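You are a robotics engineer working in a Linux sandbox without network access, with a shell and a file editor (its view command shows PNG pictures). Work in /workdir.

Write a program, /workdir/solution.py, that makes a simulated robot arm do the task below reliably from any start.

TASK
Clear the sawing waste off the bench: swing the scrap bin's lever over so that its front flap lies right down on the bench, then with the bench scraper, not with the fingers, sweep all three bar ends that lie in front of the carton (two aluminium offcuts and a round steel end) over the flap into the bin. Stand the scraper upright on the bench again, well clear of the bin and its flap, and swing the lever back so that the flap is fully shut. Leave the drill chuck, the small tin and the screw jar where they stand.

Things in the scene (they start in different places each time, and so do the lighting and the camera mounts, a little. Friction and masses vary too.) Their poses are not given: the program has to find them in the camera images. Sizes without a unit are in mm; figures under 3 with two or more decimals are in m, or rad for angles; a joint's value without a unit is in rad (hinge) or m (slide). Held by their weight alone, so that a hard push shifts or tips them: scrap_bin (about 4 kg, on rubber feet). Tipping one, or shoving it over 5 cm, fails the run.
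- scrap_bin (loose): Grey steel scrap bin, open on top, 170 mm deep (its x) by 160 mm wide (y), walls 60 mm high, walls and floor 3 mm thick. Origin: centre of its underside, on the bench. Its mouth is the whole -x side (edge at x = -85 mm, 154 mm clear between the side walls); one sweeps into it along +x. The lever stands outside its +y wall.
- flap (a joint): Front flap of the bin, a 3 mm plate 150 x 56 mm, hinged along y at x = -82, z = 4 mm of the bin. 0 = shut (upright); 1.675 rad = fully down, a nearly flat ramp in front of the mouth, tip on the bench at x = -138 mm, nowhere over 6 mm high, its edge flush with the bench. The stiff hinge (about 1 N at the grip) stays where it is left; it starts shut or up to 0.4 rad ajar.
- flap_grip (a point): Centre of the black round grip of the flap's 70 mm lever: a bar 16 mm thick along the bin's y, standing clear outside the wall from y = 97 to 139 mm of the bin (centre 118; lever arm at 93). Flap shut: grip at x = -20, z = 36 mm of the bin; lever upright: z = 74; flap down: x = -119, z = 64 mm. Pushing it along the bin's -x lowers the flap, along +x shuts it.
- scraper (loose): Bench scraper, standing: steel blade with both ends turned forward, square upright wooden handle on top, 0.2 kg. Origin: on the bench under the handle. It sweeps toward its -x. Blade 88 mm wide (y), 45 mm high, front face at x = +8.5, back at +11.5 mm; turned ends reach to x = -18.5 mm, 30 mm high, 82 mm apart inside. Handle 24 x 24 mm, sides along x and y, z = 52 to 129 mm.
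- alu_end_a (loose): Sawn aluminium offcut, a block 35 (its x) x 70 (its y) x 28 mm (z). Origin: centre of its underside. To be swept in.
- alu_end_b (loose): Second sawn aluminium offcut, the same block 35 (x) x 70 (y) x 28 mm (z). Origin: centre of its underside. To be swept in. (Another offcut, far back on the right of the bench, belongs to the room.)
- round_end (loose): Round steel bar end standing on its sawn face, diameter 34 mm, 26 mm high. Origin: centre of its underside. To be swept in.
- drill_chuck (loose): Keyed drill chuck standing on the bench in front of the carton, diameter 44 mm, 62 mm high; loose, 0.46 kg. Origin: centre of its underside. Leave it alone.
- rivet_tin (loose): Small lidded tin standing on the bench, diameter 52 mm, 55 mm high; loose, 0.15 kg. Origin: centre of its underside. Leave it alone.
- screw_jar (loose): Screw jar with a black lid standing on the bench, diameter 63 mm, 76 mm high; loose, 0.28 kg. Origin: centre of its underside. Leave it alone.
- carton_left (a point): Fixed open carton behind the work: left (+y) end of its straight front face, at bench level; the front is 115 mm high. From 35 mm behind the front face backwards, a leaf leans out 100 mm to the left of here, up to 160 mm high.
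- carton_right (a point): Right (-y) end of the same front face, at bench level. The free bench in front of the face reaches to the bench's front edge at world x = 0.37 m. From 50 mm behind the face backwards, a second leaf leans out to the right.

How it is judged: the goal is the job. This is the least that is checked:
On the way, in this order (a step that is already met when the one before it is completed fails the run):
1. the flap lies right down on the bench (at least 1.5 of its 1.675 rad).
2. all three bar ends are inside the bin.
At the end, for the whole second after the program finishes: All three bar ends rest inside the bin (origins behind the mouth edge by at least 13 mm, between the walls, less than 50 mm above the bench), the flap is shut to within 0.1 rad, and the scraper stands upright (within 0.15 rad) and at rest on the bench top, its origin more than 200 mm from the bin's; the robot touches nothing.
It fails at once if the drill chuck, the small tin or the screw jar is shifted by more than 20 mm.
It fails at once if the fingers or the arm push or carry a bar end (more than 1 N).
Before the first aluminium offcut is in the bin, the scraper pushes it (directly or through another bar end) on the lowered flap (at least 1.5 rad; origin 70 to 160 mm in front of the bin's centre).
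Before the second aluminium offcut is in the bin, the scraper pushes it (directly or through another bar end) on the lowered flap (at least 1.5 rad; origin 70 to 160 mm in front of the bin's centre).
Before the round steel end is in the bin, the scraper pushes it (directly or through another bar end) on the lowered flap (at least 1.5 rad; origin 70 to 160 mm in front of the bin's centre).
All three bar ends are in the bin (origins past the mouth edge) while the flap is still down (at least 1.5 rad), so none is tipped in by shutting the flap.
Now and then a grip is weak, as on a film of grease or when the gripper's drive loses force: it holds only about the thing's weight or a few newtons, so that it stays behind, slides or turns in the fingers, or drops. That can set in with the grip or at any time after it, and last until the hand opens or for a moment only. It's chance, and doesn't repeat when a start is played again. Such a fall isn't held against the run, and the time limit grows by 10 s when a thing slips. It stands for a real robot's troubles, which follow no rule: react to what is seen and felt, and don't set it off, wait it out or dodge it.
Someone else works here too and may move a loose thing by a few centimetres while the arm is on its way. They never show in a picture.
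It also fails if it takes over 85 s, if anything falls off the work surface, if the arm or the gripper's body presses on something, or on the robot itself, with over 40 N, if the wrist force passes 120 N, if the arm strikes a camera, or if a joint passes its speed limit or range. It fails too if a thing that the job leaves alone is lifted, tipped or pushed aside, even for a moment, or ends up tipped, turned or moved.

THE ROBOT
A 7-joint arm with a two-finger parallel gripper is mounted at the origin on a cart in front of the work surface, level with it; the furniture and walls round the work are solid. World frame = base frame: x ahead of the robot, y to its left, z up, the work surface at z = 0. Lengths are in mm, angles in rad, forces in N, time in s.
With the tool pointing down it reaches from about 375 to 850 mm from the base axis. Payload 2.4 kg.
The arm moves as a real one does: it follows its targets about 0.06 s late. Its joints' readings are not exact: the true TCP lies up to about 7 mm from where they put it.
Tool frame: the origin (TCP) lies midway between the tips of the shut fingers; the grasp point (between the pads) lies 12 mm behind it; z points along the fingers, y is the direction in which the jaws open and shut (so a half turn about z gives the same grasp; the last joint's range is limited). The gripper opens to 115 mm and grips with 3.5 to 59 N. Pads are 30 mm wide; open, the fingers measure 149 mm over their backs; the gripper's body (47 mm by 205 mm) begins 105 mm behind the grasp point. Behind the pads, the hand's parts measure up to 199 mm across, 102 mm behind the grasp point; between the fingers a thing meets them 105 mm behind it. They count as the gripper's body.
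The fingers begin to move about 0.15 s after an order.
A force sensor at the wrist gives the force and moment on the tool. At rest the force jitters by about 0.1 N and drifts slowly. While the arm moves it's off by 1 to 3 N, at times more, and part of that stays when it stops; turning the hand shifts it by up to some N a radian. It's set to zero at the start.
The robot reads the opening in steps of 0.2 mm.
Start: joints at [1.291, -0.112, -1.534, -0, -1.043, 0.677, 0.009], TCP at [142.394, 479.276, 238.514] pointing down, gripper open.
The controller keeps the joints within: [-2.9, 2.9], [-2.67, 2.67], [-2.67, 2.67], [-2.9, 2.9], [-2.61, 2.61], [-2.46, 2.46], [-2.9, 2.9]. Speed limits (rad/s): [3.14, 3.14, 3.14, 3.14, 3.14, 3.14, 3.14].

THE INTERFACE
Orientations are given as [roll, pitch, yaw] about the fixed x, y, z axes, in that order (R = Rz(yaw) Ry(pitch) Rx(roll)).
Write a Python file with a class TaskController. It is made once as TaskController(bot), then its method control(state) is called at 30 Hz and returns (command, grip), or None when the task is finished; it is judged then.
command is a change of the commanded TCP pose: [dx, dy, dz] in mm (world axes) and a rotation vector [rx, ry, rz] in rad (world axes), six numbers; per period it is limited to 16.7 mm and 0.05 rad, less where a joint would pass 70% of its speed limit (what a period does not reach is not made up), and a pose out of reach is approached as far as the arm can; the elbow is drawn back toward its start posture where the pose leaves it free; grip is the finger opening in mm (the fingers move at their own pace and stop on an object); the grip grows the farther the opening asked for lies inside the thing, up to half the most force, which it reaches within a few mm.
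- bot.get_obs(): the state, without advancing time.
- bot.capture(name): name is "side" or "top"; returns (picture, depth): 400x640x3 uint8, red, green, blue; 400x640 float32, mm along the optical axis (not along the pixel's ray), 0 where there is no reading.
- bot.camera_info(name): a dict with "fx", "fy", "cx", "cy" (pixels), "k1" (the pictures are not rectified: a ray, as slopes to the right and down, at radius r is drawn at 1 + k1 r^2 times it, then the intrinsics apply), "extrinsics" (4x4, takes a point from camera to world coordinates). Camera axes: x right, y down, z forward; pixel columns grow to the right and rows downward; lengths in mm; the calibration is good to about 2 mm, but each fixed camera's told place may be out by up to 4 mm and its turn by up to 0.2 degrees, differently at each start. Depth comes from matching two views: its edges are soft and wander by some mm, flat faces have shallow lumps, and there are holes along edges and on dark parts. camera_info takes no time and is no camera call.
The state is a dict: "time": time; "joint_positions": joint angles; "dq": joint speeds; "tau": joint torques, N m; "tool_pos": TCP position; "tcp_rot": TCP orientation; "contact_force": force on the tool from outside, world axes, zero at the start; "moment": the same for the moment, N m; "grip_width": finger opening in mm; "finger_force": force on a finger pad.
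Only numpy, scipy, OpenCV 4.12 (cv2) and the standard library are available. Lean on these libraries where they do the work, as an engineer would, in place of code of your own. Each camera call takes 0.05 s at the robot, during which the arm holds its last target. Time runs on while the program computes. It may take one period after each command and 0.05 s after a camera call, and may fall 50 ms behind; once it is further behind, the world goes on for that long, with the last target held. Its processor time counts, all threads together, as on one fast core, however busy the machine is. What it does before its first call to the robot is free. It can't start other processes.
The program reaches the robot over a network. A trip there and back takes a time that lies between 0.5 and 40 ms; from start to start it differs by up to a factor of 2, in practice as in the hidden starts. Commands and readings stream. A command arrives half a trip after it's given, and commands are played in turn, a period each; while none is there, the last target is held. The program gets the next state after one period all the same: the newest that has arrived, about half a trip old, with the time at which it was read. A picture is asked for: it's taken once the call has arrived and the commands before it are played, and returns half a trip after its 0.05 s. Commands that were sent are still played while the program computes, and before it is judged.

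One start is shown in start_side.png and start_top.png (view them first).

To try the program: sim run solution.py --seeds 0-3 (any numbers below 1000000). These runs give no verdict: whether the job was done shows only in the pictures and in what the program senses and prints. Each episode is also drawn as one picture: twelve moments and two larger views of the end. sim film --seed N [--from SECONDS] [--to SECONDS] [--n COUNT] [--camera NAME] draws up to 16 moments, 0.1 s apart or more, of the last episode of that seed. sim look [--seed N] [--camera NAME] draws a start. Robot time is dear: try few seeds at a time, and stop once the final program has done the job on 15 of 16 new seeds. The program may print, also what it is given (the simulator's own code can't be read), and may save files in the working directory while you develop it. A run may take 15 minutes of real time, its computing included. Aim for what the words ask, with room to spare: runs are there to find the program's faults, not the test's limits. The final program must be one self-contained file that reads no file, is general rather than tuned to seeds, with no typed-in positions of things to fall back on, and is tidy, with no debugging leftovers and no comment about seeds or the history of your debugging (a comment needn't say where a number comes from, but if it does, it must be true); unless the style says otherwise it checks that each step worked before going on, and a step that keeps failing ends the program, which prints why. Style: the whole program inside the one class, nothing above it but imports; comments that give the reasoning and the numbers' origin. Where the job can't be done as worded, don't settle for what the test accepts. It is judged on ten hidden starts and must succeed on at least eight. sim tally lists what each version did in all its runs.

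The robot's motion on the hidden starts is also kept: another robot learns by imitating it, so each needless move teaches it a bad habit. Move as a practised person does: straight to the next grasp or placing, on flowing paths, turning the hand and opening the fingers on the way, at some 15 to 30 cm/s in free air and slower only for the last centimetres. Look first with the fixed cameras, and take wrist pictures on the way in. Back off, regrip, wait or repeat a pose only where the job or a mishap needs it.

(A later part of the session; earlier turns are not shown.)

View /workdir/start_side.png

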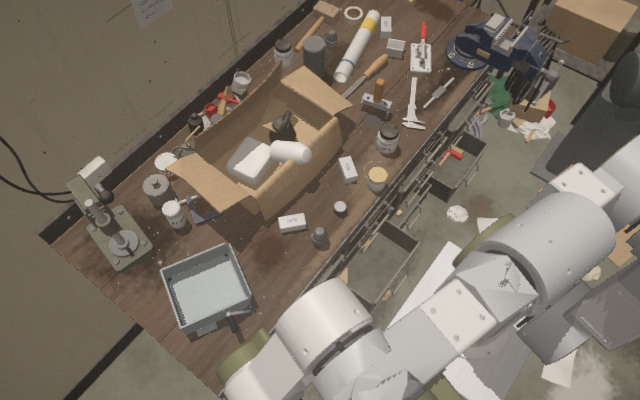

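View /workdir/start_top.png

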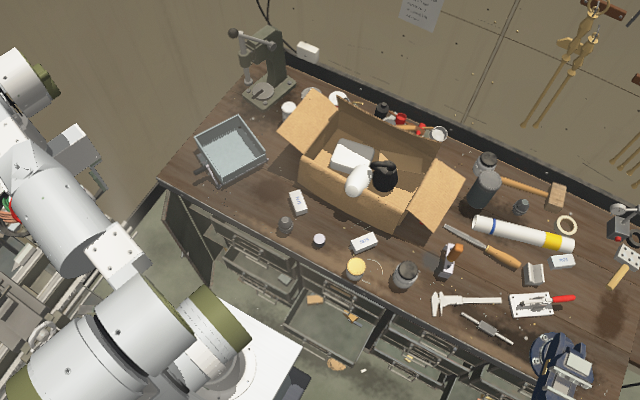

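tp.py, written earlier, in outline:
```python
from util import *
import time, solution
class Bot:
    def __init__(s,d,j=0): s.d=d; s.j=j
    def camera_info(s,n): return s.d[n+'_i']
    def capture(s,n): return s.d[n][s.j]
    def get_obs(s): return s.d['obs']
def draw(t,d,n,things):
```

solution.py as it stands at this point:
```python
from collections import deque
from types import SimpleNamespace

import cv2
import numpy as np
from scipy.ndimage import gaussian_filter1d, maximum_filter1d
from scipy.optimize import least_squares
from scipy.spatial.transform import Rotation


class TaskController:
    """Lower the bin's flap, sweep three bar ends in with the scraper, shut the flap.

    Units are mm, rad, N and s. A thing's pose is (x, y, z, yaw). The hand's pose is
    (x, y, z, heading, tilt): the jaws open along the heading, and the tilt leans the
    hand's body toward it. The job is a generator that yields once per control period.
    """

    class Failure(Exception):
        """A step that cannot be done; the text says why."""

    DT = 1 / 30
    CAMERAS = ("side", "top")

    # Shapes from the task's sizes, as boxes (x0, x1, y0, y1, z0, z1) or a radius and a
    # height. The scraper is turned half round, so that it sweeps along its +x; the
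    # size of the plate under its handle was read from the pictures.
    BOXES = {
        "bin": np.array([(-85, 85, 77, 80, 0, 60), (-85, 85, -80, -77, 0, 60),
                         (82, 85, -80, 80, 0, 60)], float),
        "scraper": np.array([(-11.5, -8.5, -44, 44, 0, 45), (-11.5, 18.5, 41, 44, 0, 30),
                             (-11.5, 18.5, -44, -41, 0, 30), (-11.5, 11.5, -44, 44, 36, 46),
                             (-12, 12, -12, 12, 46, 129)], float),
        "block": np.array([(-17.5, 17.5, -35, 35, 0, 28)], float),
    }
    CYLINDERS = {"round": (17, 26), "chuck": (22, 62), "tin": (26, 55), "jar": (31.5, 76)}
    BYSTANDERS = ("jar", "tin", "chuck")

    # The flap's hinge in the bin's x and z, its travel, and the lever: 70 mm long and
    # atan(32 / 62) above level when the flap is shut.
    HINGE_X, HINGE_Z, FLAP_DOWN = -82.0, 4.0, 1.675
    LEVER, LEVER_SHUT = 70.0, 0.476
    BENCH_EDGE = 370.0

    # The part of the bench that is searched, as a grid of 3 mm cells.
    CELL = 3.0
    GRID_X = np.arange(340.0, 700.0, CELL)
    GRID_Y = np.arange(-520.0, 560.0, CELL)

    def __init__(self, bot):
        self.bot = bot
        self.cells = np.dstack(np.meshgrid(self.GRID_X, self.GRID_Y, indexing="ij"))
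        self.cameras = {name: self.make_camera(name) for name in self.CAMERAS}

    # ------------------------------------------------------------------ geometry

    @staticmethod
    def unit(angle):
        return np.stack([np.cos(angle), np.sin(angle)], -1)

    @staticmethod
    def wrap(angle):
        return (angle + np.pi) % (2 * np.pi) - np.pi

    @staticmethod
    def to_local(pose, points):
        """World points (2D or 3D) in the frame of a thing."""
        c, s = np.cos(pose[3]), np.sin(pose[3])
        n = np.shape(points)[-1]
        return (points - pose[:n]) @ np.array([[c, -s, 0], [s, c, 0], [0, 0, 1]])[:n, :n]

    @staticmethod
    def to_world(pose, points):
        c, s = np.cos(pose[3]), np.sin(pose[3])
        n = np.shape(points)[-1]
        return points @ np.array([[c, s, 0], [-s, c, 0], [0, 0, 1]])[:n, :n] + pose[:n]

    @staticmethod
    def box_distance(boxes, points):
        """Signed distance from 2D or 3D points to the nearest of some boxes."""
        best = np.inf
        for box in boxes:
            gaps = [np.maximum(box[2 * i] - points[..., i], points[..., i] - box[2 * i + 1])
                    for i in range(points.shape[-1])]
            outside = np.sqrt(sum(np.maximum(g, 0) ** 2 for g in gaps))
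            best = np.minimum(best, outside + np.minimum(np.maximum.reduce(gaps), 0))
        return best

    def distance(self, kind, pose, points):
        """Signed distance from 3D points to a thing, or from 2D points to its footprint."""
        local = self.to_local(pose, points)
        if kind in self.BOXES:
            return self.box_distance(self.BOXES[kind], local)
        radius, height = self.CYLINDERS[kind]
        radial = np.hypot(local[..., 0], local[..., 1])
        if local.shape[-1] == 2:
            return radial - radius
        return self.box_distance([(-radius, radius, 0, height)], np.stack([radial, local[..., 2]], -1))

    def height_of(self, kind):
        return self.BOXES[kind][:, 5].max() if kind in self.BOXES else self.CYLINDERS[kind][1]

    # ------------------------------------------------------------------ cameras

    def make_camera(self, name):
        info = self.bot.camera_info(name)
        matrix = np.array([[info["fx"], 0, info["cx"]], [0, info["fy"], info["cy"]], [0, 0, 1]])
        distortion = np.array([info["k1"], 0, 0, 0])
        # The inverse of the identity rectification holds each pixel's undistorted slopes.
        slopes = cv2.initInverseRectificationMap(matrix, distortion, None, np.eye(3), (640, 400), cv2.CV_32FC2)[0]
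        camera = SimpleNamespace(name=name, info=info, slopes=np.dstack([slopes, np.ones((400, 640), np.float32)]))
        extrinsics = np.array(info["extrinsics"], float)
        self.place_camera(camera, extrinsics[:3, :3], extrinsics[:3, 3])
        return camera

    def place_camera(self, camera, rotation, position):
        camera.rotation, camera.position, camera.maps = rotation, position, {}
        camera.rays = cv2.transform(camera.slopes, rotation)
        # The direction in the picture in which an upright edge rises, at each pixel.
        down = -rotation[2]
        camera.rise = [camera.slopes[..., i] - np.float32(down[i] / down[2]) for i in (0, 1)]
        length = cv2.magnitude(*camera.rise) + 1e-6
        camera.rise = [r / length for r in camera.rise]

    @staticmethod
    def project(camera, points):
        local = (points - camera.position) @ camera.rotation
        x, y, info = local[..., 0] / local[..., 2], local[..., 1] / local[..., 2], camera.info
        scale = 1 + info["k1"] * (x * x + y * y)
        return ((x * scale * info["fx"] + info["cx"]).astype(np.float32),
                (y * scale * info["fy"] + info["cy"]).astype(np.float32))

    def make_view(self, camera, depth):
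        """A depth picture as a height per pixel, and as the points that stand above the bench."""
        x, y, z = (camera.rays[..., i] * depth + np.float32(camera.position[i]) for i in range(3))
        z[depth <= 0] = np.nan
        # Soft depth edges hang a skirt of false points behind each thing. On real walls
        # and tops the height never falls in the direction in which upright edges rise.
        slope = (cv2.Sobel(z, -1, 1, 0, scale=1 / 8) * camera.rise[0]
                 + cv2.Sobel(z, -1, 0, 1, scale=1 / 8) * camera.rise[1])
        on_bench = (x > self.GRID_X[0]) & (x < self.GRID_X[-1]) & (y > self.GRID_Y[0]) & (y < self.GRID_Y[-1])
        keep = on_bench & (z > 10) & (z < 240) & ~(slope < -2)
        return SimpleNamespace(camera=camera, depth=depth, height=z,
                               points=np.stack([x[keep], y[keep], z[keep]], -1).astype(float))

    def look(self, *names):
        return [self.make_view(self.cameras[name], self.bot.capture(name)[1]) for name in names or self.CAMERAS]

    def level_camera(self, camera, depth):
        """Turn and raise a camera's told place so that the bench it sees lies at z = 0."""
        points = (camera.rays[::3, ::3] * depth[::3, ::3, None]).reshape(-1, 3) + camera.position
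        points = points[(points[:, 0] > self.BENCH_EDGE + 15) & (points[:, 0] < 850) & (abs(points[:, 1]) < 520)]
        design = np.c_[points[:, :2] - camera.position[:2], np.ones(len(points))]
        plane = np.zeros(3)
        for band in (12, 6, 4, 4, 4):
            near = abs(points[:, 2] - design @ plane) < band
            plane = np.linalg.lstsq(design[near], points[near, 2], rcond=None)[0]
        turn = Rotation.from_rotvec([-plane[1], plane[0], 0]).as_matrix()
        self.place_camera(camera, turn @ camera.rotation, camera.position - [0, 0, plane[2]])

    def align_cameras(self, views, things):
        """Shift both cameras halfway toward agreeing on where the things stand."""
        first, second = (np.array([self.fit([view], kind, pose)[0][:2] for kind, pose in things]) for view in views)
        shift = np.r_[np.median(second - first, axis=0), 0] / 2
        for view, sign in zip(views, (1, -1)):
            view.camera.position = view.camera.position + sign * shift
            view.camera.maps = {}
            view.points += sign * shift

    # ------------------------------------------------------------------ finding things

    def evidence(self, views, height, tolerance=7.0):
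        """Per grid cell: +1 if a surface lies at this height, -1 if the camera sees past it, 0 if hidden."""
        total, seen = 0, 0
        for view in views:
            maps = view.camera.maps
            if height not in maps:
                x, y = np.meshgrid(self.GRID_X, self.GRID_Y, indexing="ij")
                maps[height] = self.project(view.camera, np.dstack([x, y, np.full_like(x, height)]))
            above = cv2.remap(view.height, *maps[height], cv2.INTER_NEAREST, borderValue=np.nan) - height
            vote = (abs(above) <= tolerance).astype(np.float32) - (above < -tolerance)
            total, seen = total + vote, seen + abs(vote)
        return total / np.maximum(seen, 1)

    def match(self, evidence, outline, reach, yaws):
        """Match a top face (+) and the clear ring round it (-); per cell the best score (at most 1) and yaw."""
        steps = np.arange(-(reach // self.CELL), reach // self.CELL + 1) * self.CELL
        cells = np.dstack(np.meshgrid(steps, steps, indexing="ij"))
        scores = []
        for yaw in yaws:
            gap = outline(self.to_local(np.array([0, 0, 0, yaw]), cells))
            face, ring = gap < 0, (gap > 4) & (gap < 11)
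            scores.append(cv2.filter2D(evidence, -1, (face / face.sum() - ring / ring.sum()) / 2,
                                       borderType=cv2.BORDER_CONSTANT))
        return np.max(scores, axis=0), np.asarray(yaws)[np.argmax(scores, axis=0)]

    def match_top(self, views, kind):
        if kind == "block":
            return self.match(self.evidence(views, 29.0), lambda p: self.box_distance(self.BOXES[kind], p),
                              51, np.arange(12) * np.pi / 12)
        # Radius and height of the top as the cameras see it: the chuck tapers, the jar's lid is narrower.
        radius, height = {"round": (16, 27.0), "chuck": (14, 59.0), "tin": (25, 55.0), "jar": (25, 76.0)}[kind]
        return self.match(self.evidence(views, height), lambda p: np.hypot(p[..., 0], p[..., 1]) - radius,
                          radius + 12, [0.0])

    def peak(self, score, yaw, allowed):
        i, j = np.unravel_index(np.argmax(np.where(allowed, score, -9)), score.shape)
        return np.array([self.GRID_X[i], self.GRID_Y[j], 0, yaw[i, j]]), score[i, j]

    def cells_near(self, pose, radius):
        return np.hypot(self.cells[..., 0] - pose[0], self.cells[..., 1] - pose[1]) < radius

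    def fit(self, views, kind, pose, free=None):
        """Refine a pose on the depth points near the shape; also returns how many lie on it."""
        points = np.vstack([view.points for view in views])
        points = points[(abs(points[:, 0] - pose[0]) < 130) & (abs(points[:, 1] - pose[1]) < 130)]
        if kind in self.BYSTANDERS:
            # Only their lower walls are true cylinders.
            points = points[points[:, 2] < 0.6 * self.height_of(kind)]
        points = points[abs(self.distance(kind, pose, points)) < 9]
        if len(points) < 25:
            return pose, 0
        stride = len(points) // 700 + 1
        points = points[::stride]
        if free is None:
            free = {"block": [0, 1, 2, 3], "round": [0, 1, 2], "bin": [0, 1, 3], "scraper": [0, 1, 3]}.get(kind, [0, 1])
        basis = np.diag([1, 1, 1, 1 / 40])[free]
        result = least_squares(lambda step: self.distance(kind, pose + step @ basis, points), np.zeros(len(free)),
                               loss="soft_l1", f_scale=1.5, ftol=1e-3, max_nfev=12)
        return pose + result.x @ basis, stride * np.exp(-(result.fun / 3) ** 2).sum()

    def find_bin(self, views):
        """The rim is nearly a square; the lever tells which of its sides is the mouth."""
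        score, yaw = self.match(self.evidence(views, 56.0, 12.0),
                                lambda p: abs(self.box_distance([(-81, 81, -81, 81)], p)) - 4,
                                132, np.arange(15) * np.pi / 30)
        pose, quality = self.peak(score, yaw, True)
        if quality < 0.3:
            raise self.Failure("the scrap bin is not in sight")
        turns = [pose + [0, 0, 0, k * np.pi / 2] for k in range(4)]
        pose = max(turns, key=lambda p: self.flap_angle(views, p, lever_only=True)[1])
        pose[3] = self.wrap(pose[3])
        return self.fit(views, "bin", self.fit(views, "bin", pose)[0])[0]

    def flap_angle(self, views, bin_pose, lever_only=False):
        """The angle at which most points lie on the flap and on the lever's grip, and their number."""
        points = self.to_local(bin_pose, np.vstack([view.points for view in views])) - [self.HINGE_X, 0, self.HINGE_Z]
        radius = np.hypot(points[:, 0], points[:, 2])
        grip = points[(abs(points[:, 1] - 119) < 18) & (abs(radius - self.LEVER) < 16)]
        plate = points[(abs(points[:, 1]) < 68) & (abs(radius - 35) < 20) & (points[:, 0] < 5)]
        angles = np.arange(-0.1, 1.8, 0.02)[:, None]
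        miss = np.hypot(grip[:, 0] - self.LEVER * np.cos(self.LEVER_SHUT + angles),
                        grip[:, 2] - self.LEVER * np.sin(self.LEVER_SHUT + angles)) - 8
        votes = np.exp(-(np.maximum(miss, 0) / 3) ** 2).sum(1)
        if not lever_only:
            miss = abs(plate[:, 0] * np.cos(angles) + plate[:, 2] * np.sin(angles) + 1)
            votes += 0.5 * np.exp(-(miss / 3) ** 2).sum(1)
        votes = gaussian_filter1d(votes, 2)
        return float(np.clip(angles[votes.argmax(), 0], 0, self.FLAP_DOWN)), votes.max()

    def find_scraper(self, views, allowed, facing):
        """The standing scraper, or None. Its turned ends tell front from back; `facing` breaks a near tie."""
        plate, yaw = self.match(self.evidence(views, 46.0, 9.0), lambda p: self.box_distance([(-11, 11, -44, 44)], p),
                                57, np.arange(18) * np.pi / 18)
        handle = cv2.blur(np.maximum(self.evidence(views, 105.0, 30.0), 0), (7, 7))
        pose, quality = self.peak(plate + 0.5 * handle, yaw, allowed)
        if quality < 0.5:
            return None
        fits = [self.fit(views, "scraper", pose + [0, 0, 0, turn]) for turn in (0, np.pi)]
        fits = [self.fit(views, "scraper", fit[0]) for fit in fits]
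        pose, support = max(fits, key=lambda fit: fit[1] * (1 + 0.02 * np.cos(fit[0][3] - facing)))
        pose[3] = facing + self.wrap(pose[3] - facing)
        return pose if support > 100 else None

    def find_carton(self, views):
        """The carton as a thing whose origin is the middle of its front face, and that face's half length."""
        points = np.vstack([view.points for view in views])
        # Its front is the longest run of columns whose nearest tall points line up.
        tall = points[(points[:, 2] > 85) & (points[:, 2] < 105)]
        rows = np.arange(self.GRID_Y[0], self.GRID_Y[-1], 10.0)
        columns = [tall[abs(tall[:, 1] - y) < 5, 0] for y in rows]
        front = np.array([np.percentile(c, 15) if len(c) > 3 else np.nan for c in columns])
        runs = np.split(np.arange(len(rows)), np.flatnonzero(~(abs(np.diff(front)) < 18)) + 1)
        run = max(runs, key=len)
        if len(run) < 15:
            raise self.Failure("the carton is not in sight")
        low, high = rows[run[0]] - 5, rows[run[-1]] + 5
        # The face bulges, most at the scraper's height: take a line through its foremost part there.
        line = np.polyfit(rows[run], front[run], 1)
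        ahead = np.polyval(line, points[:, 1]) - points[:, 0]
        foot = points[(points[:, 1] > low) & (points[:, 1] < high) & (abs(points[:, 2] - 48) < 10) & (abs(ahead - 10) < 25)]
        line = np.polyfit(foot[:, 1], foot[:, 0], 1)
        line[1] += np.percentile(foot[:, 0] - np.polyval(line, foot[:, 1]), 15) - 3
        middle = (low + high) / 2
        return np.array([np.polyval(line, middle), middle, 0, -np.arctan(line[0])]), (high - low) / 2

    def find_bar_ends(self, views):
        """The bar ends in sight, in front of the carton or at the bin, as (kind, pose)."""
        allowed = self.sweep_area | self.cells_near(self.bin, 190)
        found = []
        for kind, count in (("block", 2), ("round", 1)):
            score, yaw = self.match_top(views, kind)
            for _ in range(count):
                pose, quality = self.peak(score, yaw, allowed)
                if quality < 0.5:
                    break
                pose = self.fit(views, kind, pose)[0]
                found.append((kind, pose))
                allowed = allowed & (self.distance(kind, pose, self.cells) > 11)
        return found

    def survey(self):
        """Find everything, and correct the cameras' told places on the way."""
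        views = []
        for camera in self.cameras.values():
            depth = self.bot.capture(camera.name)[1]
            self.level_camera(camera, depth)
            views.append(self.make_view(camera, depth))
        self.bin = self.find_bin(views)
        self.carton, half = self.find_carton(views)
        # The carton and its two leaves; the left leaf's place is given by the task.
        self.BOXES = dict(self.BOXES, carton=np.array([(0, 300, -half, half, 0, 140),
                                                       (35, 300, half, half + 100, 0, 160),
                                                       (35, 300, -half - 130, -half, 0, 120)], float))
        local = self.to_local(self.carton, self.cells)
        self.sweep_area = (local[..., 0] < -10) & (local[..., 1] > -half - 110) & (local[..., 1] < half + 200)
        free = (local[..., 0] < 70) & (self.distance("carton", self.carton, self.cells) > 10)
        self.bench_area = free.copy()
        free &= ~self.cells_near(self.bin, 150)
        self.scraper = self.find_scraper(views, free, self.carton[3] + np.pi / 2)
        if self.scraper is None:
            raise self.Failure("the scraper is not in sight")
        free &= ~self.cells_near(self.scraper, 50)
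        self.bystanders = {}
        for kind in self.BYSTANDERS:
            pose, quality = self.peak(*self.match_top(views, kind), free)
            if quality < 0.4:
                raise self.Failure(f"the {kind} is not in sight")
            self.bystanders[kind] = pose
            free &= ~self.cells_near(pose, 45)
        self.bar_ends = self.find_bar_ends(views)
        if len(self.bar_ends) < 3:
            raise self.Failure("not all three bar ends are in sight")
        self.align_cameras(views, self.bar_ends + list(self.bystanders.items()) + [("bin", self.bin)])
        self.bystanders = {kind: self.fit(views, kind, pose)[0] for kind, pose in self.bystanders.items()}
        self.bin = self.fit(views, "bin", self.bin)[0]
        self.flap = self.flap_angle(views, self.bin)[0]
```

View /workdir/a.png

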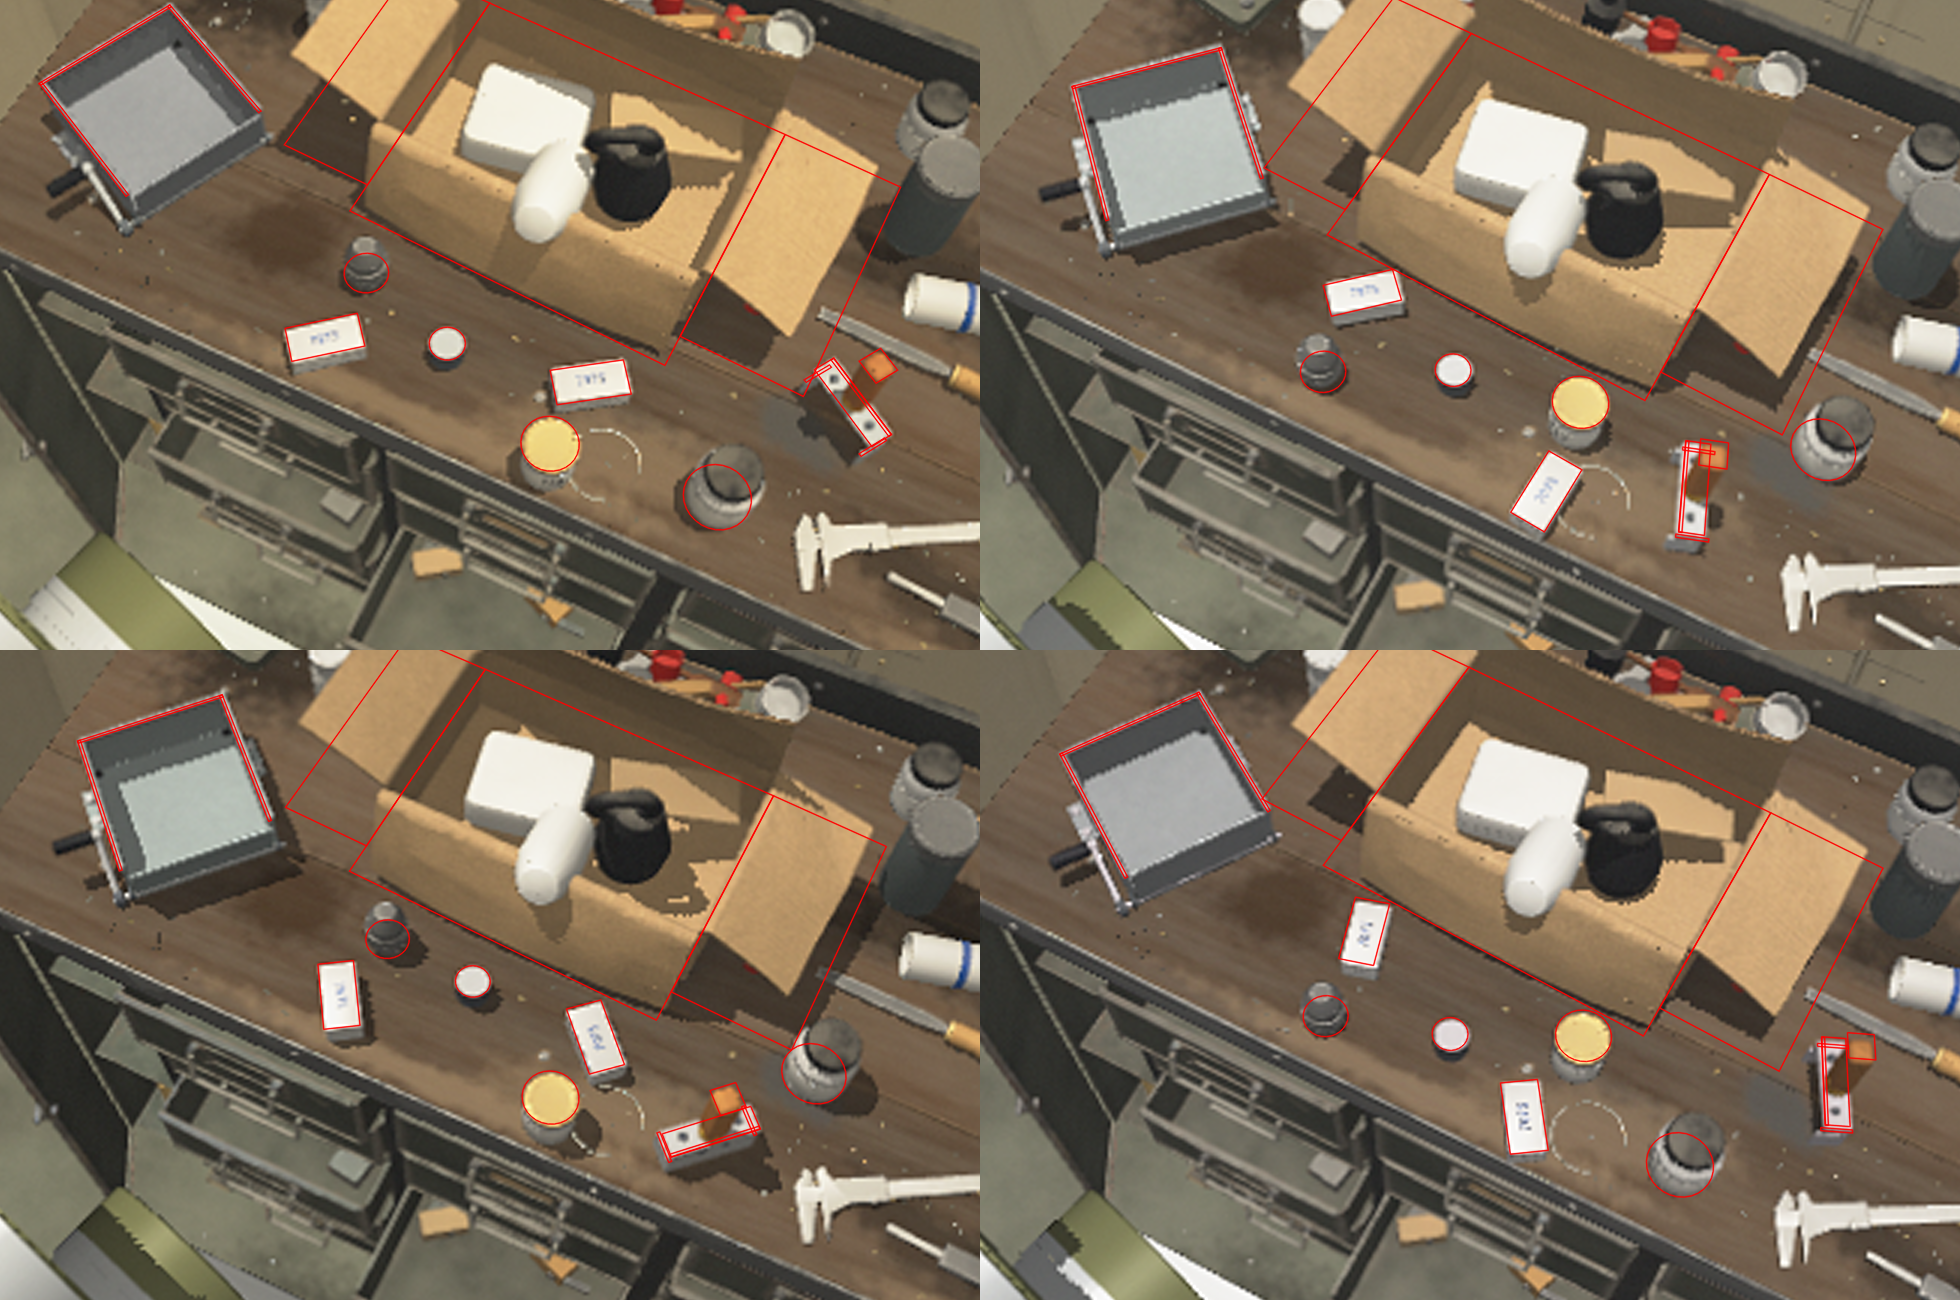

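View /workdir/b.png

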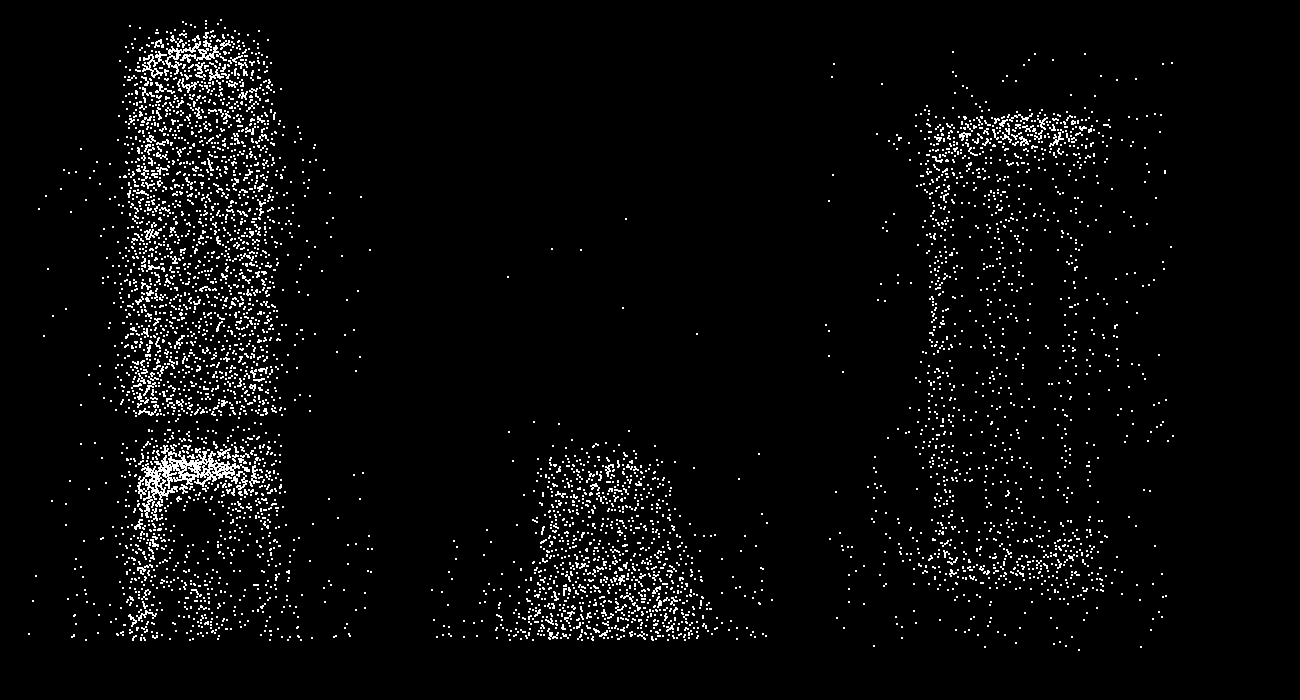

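```bash
cd /workdir; python3 - <<'E'
s=open('parts/2_see.py').read()
s=s.replace('def make_view(self, camera, depth):','def make_view(self, camera, picture, depth):')
s=s.replace('camera=camera, depth=depth, height=z','camera=camera, picture=picture, height=z')
s=s.replace('self.bot.capture(name)[1]) for','*self.bot.capture(name)) for')
s=s.replace('depth = self.bot.capture(camera.name)[1]','picture, depth = self.bot.capture(camera.name)').replace('self.make_view(camera, depth)','self.make_view(camera, picture, depth)')
a=s.index('    def find_scraper'); b=s.index('    def find_carton')
s=s[:a]+'''    def find_scraper(self, views, allowed, facing=None):
        """The standing scraper, or None. It faces near `facing` if that is known."""
        plate, yaw = self.match(self.evidence(views, 44.0, 9.0), lambda p: self.box_distance([(-11, 11, -44, 44)], p),
                                57, np.arange(18) * np.pi / 18)
        handle = cv2.blur(np.maximum(self.evidence(views, 105.0, 30.0), 0), (7, 7))
        pose, quality = self.peak(plate + 0.5 * handle, yaw, allowed)
        if quality < 0.5:
            return None
        if facing is None:
            fits = [self.fit(views, "scraper", pose + [0, 0, 0, turn])[0] for turn in (0, np.pi)]
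            pose = np.mean(fits, axis=0) - [0, 0, 0, np.pi / 2]
            pose[3] += np.pi * (self.front_vote(views, pose) < 0)
        else:
            pose[3] = facing + self.wrap(2 * (pose[3] - facing)) / 2
        pose, support = self.fit(views, "scraper", self.fit(views, "scraper", pose)[0])
        return pose if support > 80 else None

    def front_vote(self, views, pose):
        """Positive if the scraper faces along this yaw, negative if it is turned half round.

        Depth is too soft to show the 3 mm sheet, so the two outlines are compared in
        colour: blue over red is near 1 on steel and near 0.65 on the bench, in shadow too.
        """
        vote = 0.0
        for view in views:
            masks = np.zeros((2, 400, 640), np.uint8)
            for mask, turn in zip(masks, (0, np.pi)):
                for box in self.BOXES["scraper"]:
                    corners = np.array(np.meshgrid(box[0:2], box[2:4], box[4:6])).reshape(3, -1).T
                    pixels = np.c_[self.project(view.camera, self.to_world(pose + [0, 0, 0, turn], corners))]
                    cv2.fillConvexPoly(mask, cv2.convexHull(np.round(pixels * 16).astype(np.int32)), 1, shift=4)
            differ = masks[0] != masks[1]
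            colours = view.picture[differ] + 1.0
            steel = np.clip(colours[:, 2] / colours[:, 0], 0.65, 0.95) - 0.8
            vote += steel @ (2.0 * masks[0][differ] - 1)
        return vote

'''+s[b:]
s=s.replace('self.find_scraper(views, free, self.carton[3] + np.pi / 2)','self.find_scraper(views, free)')
open('parts/2_see.py','w').write(s)
s=open('parts/0_head.py').read()
s=s.replace('-44, 44, 36, 46)','-44, 44, 37, 45)').replace('12, 46, 129','12, 45, 129')
open('parts/0_head.py','w').write(s)
E
cat parts/*.py > solution.py
cat > t2.py <<'E'
from tp import *
ims=[]
for k in range(12):
  d=load(k)
  for j in range(3):
    t=T(Bot(d,j)); t.survey(); v=t.look()
    print(k,t.scraper,[round(t.front_vote([w],t.scraper),1) for w in v],end=' | ')
  print()
  r=[]
  for w in v:
    u,vv=t.project(w.camera,t.scraper[:3]+[0,0,35]); p=w.picture[int(vv)-26:int(vv)+26,int(u)-26:int(u)+26]+1.
    r.append(cv2.resize(np.clip((p[...,2]/p[...,0]-.5)*400,0,255),None,fx=6,fy=6,interpolation=0))
  ims.append(np.vstack(r))
cv2.imwrite('a.png',np.vstack([np.hstack(ims[:6]),np.hstack(ims[6:])]))
E
OMP_NUM_THREADS=1 OPENBLAS_NUM_THREADS=1 python3 t2.py
```

View /workdir/a.png

```text
0 [ 558.89 -405.71    0.      2.56] [np.float64(13.4), np.float64(18.6)] | 0 [ 559.23 -406.41    0.      2.51] [np.float64(13.6), np.float64(19.1)] | 0 [ 562.24 -406.6     0.      2.62] [np.float64(12.5), np.float64(19.7)] | 
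1 [ 459.95 -298.32    0.      1.85] [np.float64(10.6), np.float64(3.7)] | 1 [ 458.98 -297.06    0.      1.87] [np.float64(10.9), np.float64(3.9)] | 1 [ 458.78 -296.94    0.      1.89] [np.float64(11.7), np.float64(3.6)] | 
2 [ 440.16 -313.59    0.      0.76] [np.float64(5.7), np.float64(12.8)] | 2 [ 438.77 -313.53    0.      0.75] [np.float64(5.6), np.float64(12.2)] | 2 [ 439.87 -313.47    0.      0.76] [np.float64(5.7), np.float64(12.8)] | 
3 [ 562.11 -404.26    0.      1.98] [np.float64(10.2), np.float64(3.2)] | 3 [ 562.19 -405.43    0.      2.03] [np.float64(10.2), np.float64(4.0)] | 3 [ 561.75 -404.1     0.      2.05] [np.float64(10.5), np.float64(4.0)] | 
4 [ 560.21 -394.01    0.      0.96] [np.float64(5.1), np.float64(9.3)] | 4 [ 560.38 -393.65    0.      0.99] [np.float64(4.4), np.float64(9.6)] | 4 [ 559.85 -393.57    0.      0.95] [np.float64(4.2), np.float64(7.6)] | 
5 [ 564.44 -412.91    0.      0.59] [np.float64(1.4), np.float64(10.2)] | 5 [ 564.38 -413.39    0.      0.56] [np.float64(1.9), np.float64(10.1)] | 5 [ 566.68 -413.41    0.      0.57] [np.float64(2.0), np.float64(11.6)] | 
6 [ 566.42 -398.24    0.      1.46] [np.float64(10.3), np.float64(1.5)] | 6 [ 566.56 -399.56    0.      1.41] [np.float64(11.0), np.float64(3.3)] | 6 [ 565.46 -397.24    0.      1.35] [np.float64(11.1), np.float64(1.9)] | 
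7 [ 560.99 -402.34    0.      1.64] [np.float64(8.5), np.float64(2.9)] | 7 [ 560.17 -404.07    0.      1.64] [np.float64(7.4), np.float64(1.6)] | 7 [ 560.09 -402.73    0.      1.69] [np.float64(8.5), np.float64(1.3)] | 
8 [ 435.5  -329.26    0.      1.49] [np.float64(17.4), np.float64(3.9)] | 8 [ 434.06 -327.85    0.      1.46] [np.float64(16.8), np.float64(3.4)] | 8 [ 434.05 -327.26    0.      1.44] [np.float64(18.8), np.float64(3.3)] | 
9 [ 563.15 -392.97    0.      0.73] [np.float64(1.0), np.float64(14.7)] | 9 [ 562.34 -394.16    0.      0.71] [np.float64(1.9), np.float64(14.8)] | 9 [ 563.08 -392.89    0.      0.74] [np.float64(1.3), np.float64(15.4)] | 
10 [ 427.03 -313.61    0.      2.  ] [np.float64(14.3), np.float64(5.2)] | 10 [ 428.32 -315.12    0.      2.05] [np.float64(13.4), np.float64(5.5)] | 
Traceback (most recent call last):
  File "/workdir/t2.py", line 6, in <module>
    t=T(Bot(d,j)); t.survey(); v=t.look()
                   ~~~~~~~~^^
  File "/workdir/solution.py", line 342, in survey
    self.bin = self.find_bin(views)
               ~~~~~~~~~~~~~^^^^^^^
  File "/workdir/solution.py", line 239, in find_bin
    raise self.Failure("the scrap bin is not in sight")
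solution.TaskController.Failure: the scrap bin is not in sight
```

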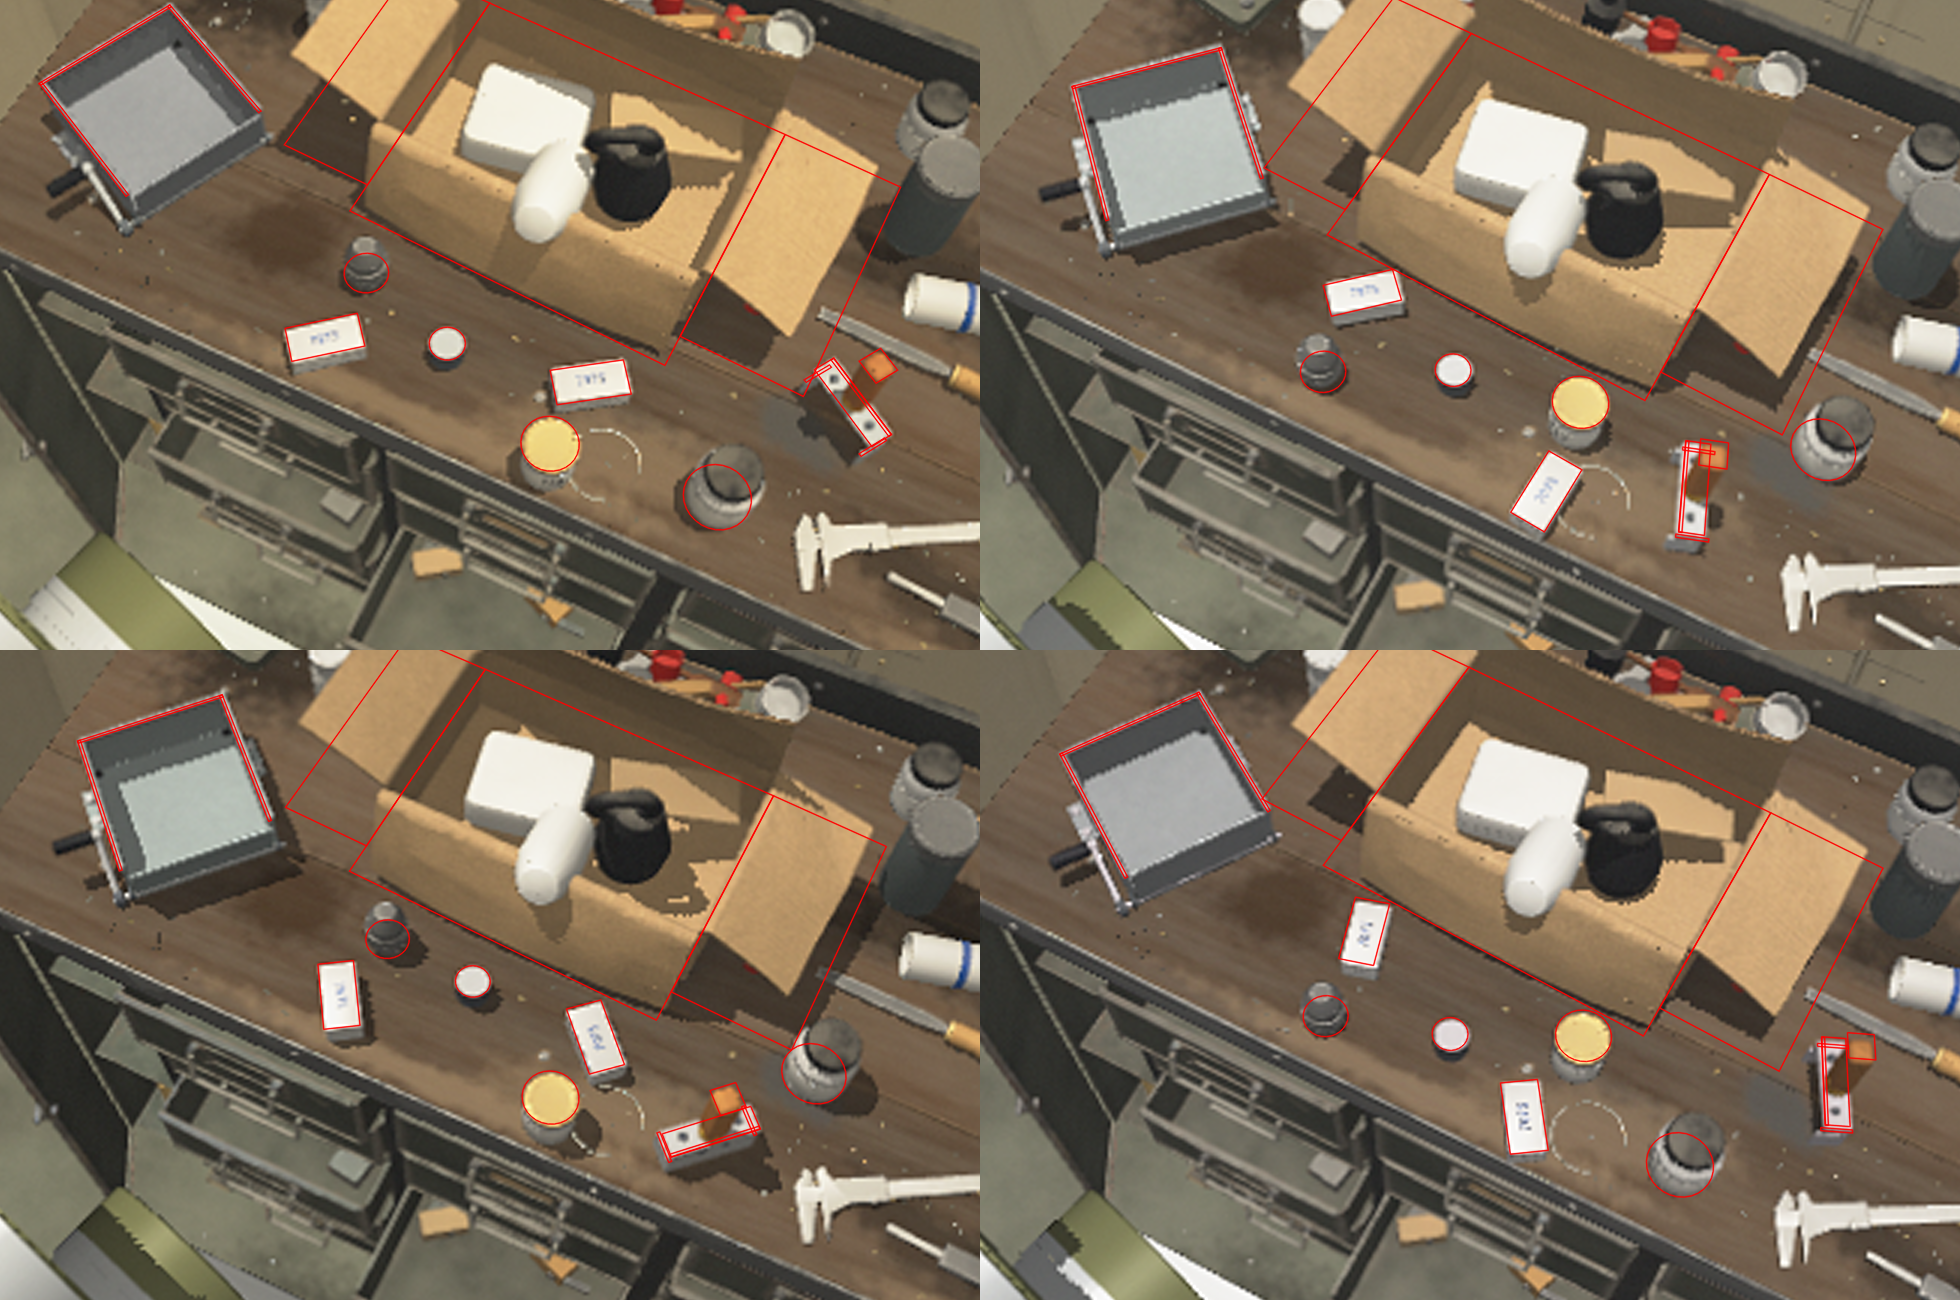

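```bash
cd /workdir; cat > t3.py <<'E'
from tp import *
for k in range(12):
  d=load(k); t=T(Bot(d,2)); v=t.look(); o=[]
  for h,tol,w in ((56.,12,4),(52.,16,4),(45.,22,4),(45,22,6)):
    ev=t.evidence(v,h,tol)
    sc,yaw=t.match(ev,lambda p: abs(t.box_distance([(-81,81,-81,81)],p))-w,132,np.arange(15)*np.pi/30)
    p,q=t.peak(sc,yaw,True); o+=[p[:2],'%.2f/%.2f'%(q,t.peak(sc,yaw,~t.cells_near(p,40))[1])]
  print(*o)
E
python3 t3.py
```

```text
[559. 341.] 0.53/0.25 [559. 338.] 0.61/0.24 [559. 338.] 0.54/0.21 [559. 338.] 0.61/0.24
[565. 326.] 0.32/0.19 [568. 326.] 0.30/0.17 [559. 311.] 0.36/0.17 [559. 314.] 0.39/0.19
[559. 326.] 0.42/0.22 [562. 326.] 0.48/0.25 [553. 314.] 0.51/0.27 [553. 317.] 0.52/0.25
[547. 314.] 0.49/0.23 [547. 314.] 0.55/0.26 [550. 317.] 0.57/0.25 [550. 317.] 0.60/0.26
[574. 326.] 0.34/0.21 [577. 329.] 0.45/0.24 [568. 317.] 0.49/0.27 [568. 317.] 0.48/0.26
[571. 335.] 0.46/0.22 [574. 338.] 0.56/0.26 [574. 338.] 0.57/0.25 [574. 338.] 0.59/0.25
[565. 326.] 0.46/0.23 [568. 326.] 0.54/0.25 [556. 308.] 0.51/0.25 [556. 308.] 0.51/0.25
[565. 341.] 0.49/0.25 [565. 341.] 0.56/0.28 [568. 341.] 0.57/0.26 [565. 341.] 0.59/0.26
[556. 341.] 0.50/0.24 [559. 344.] 0.50/0.27 [553. 329.] 0.48/0.26 [553. 332.] 0.53/0.27
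[577. 326.] 0.27/0.20 [580. 326.] 0.33/0.19 [571. 311.] 0.45/0.22 [571. 314.] 0.45/0.22
[577. 323.] 0.36/0.20 [571. 314.] 0.42/0.24 [574. 314.] 0.49/0.24 [574. 314.] 0.52/0.24
[541. 320.] 0.37/0.19 [538. 317.] 0.38/0.22 [550. 332.] 0.49/0.19 [553. 332.] 0.49/0.19
```

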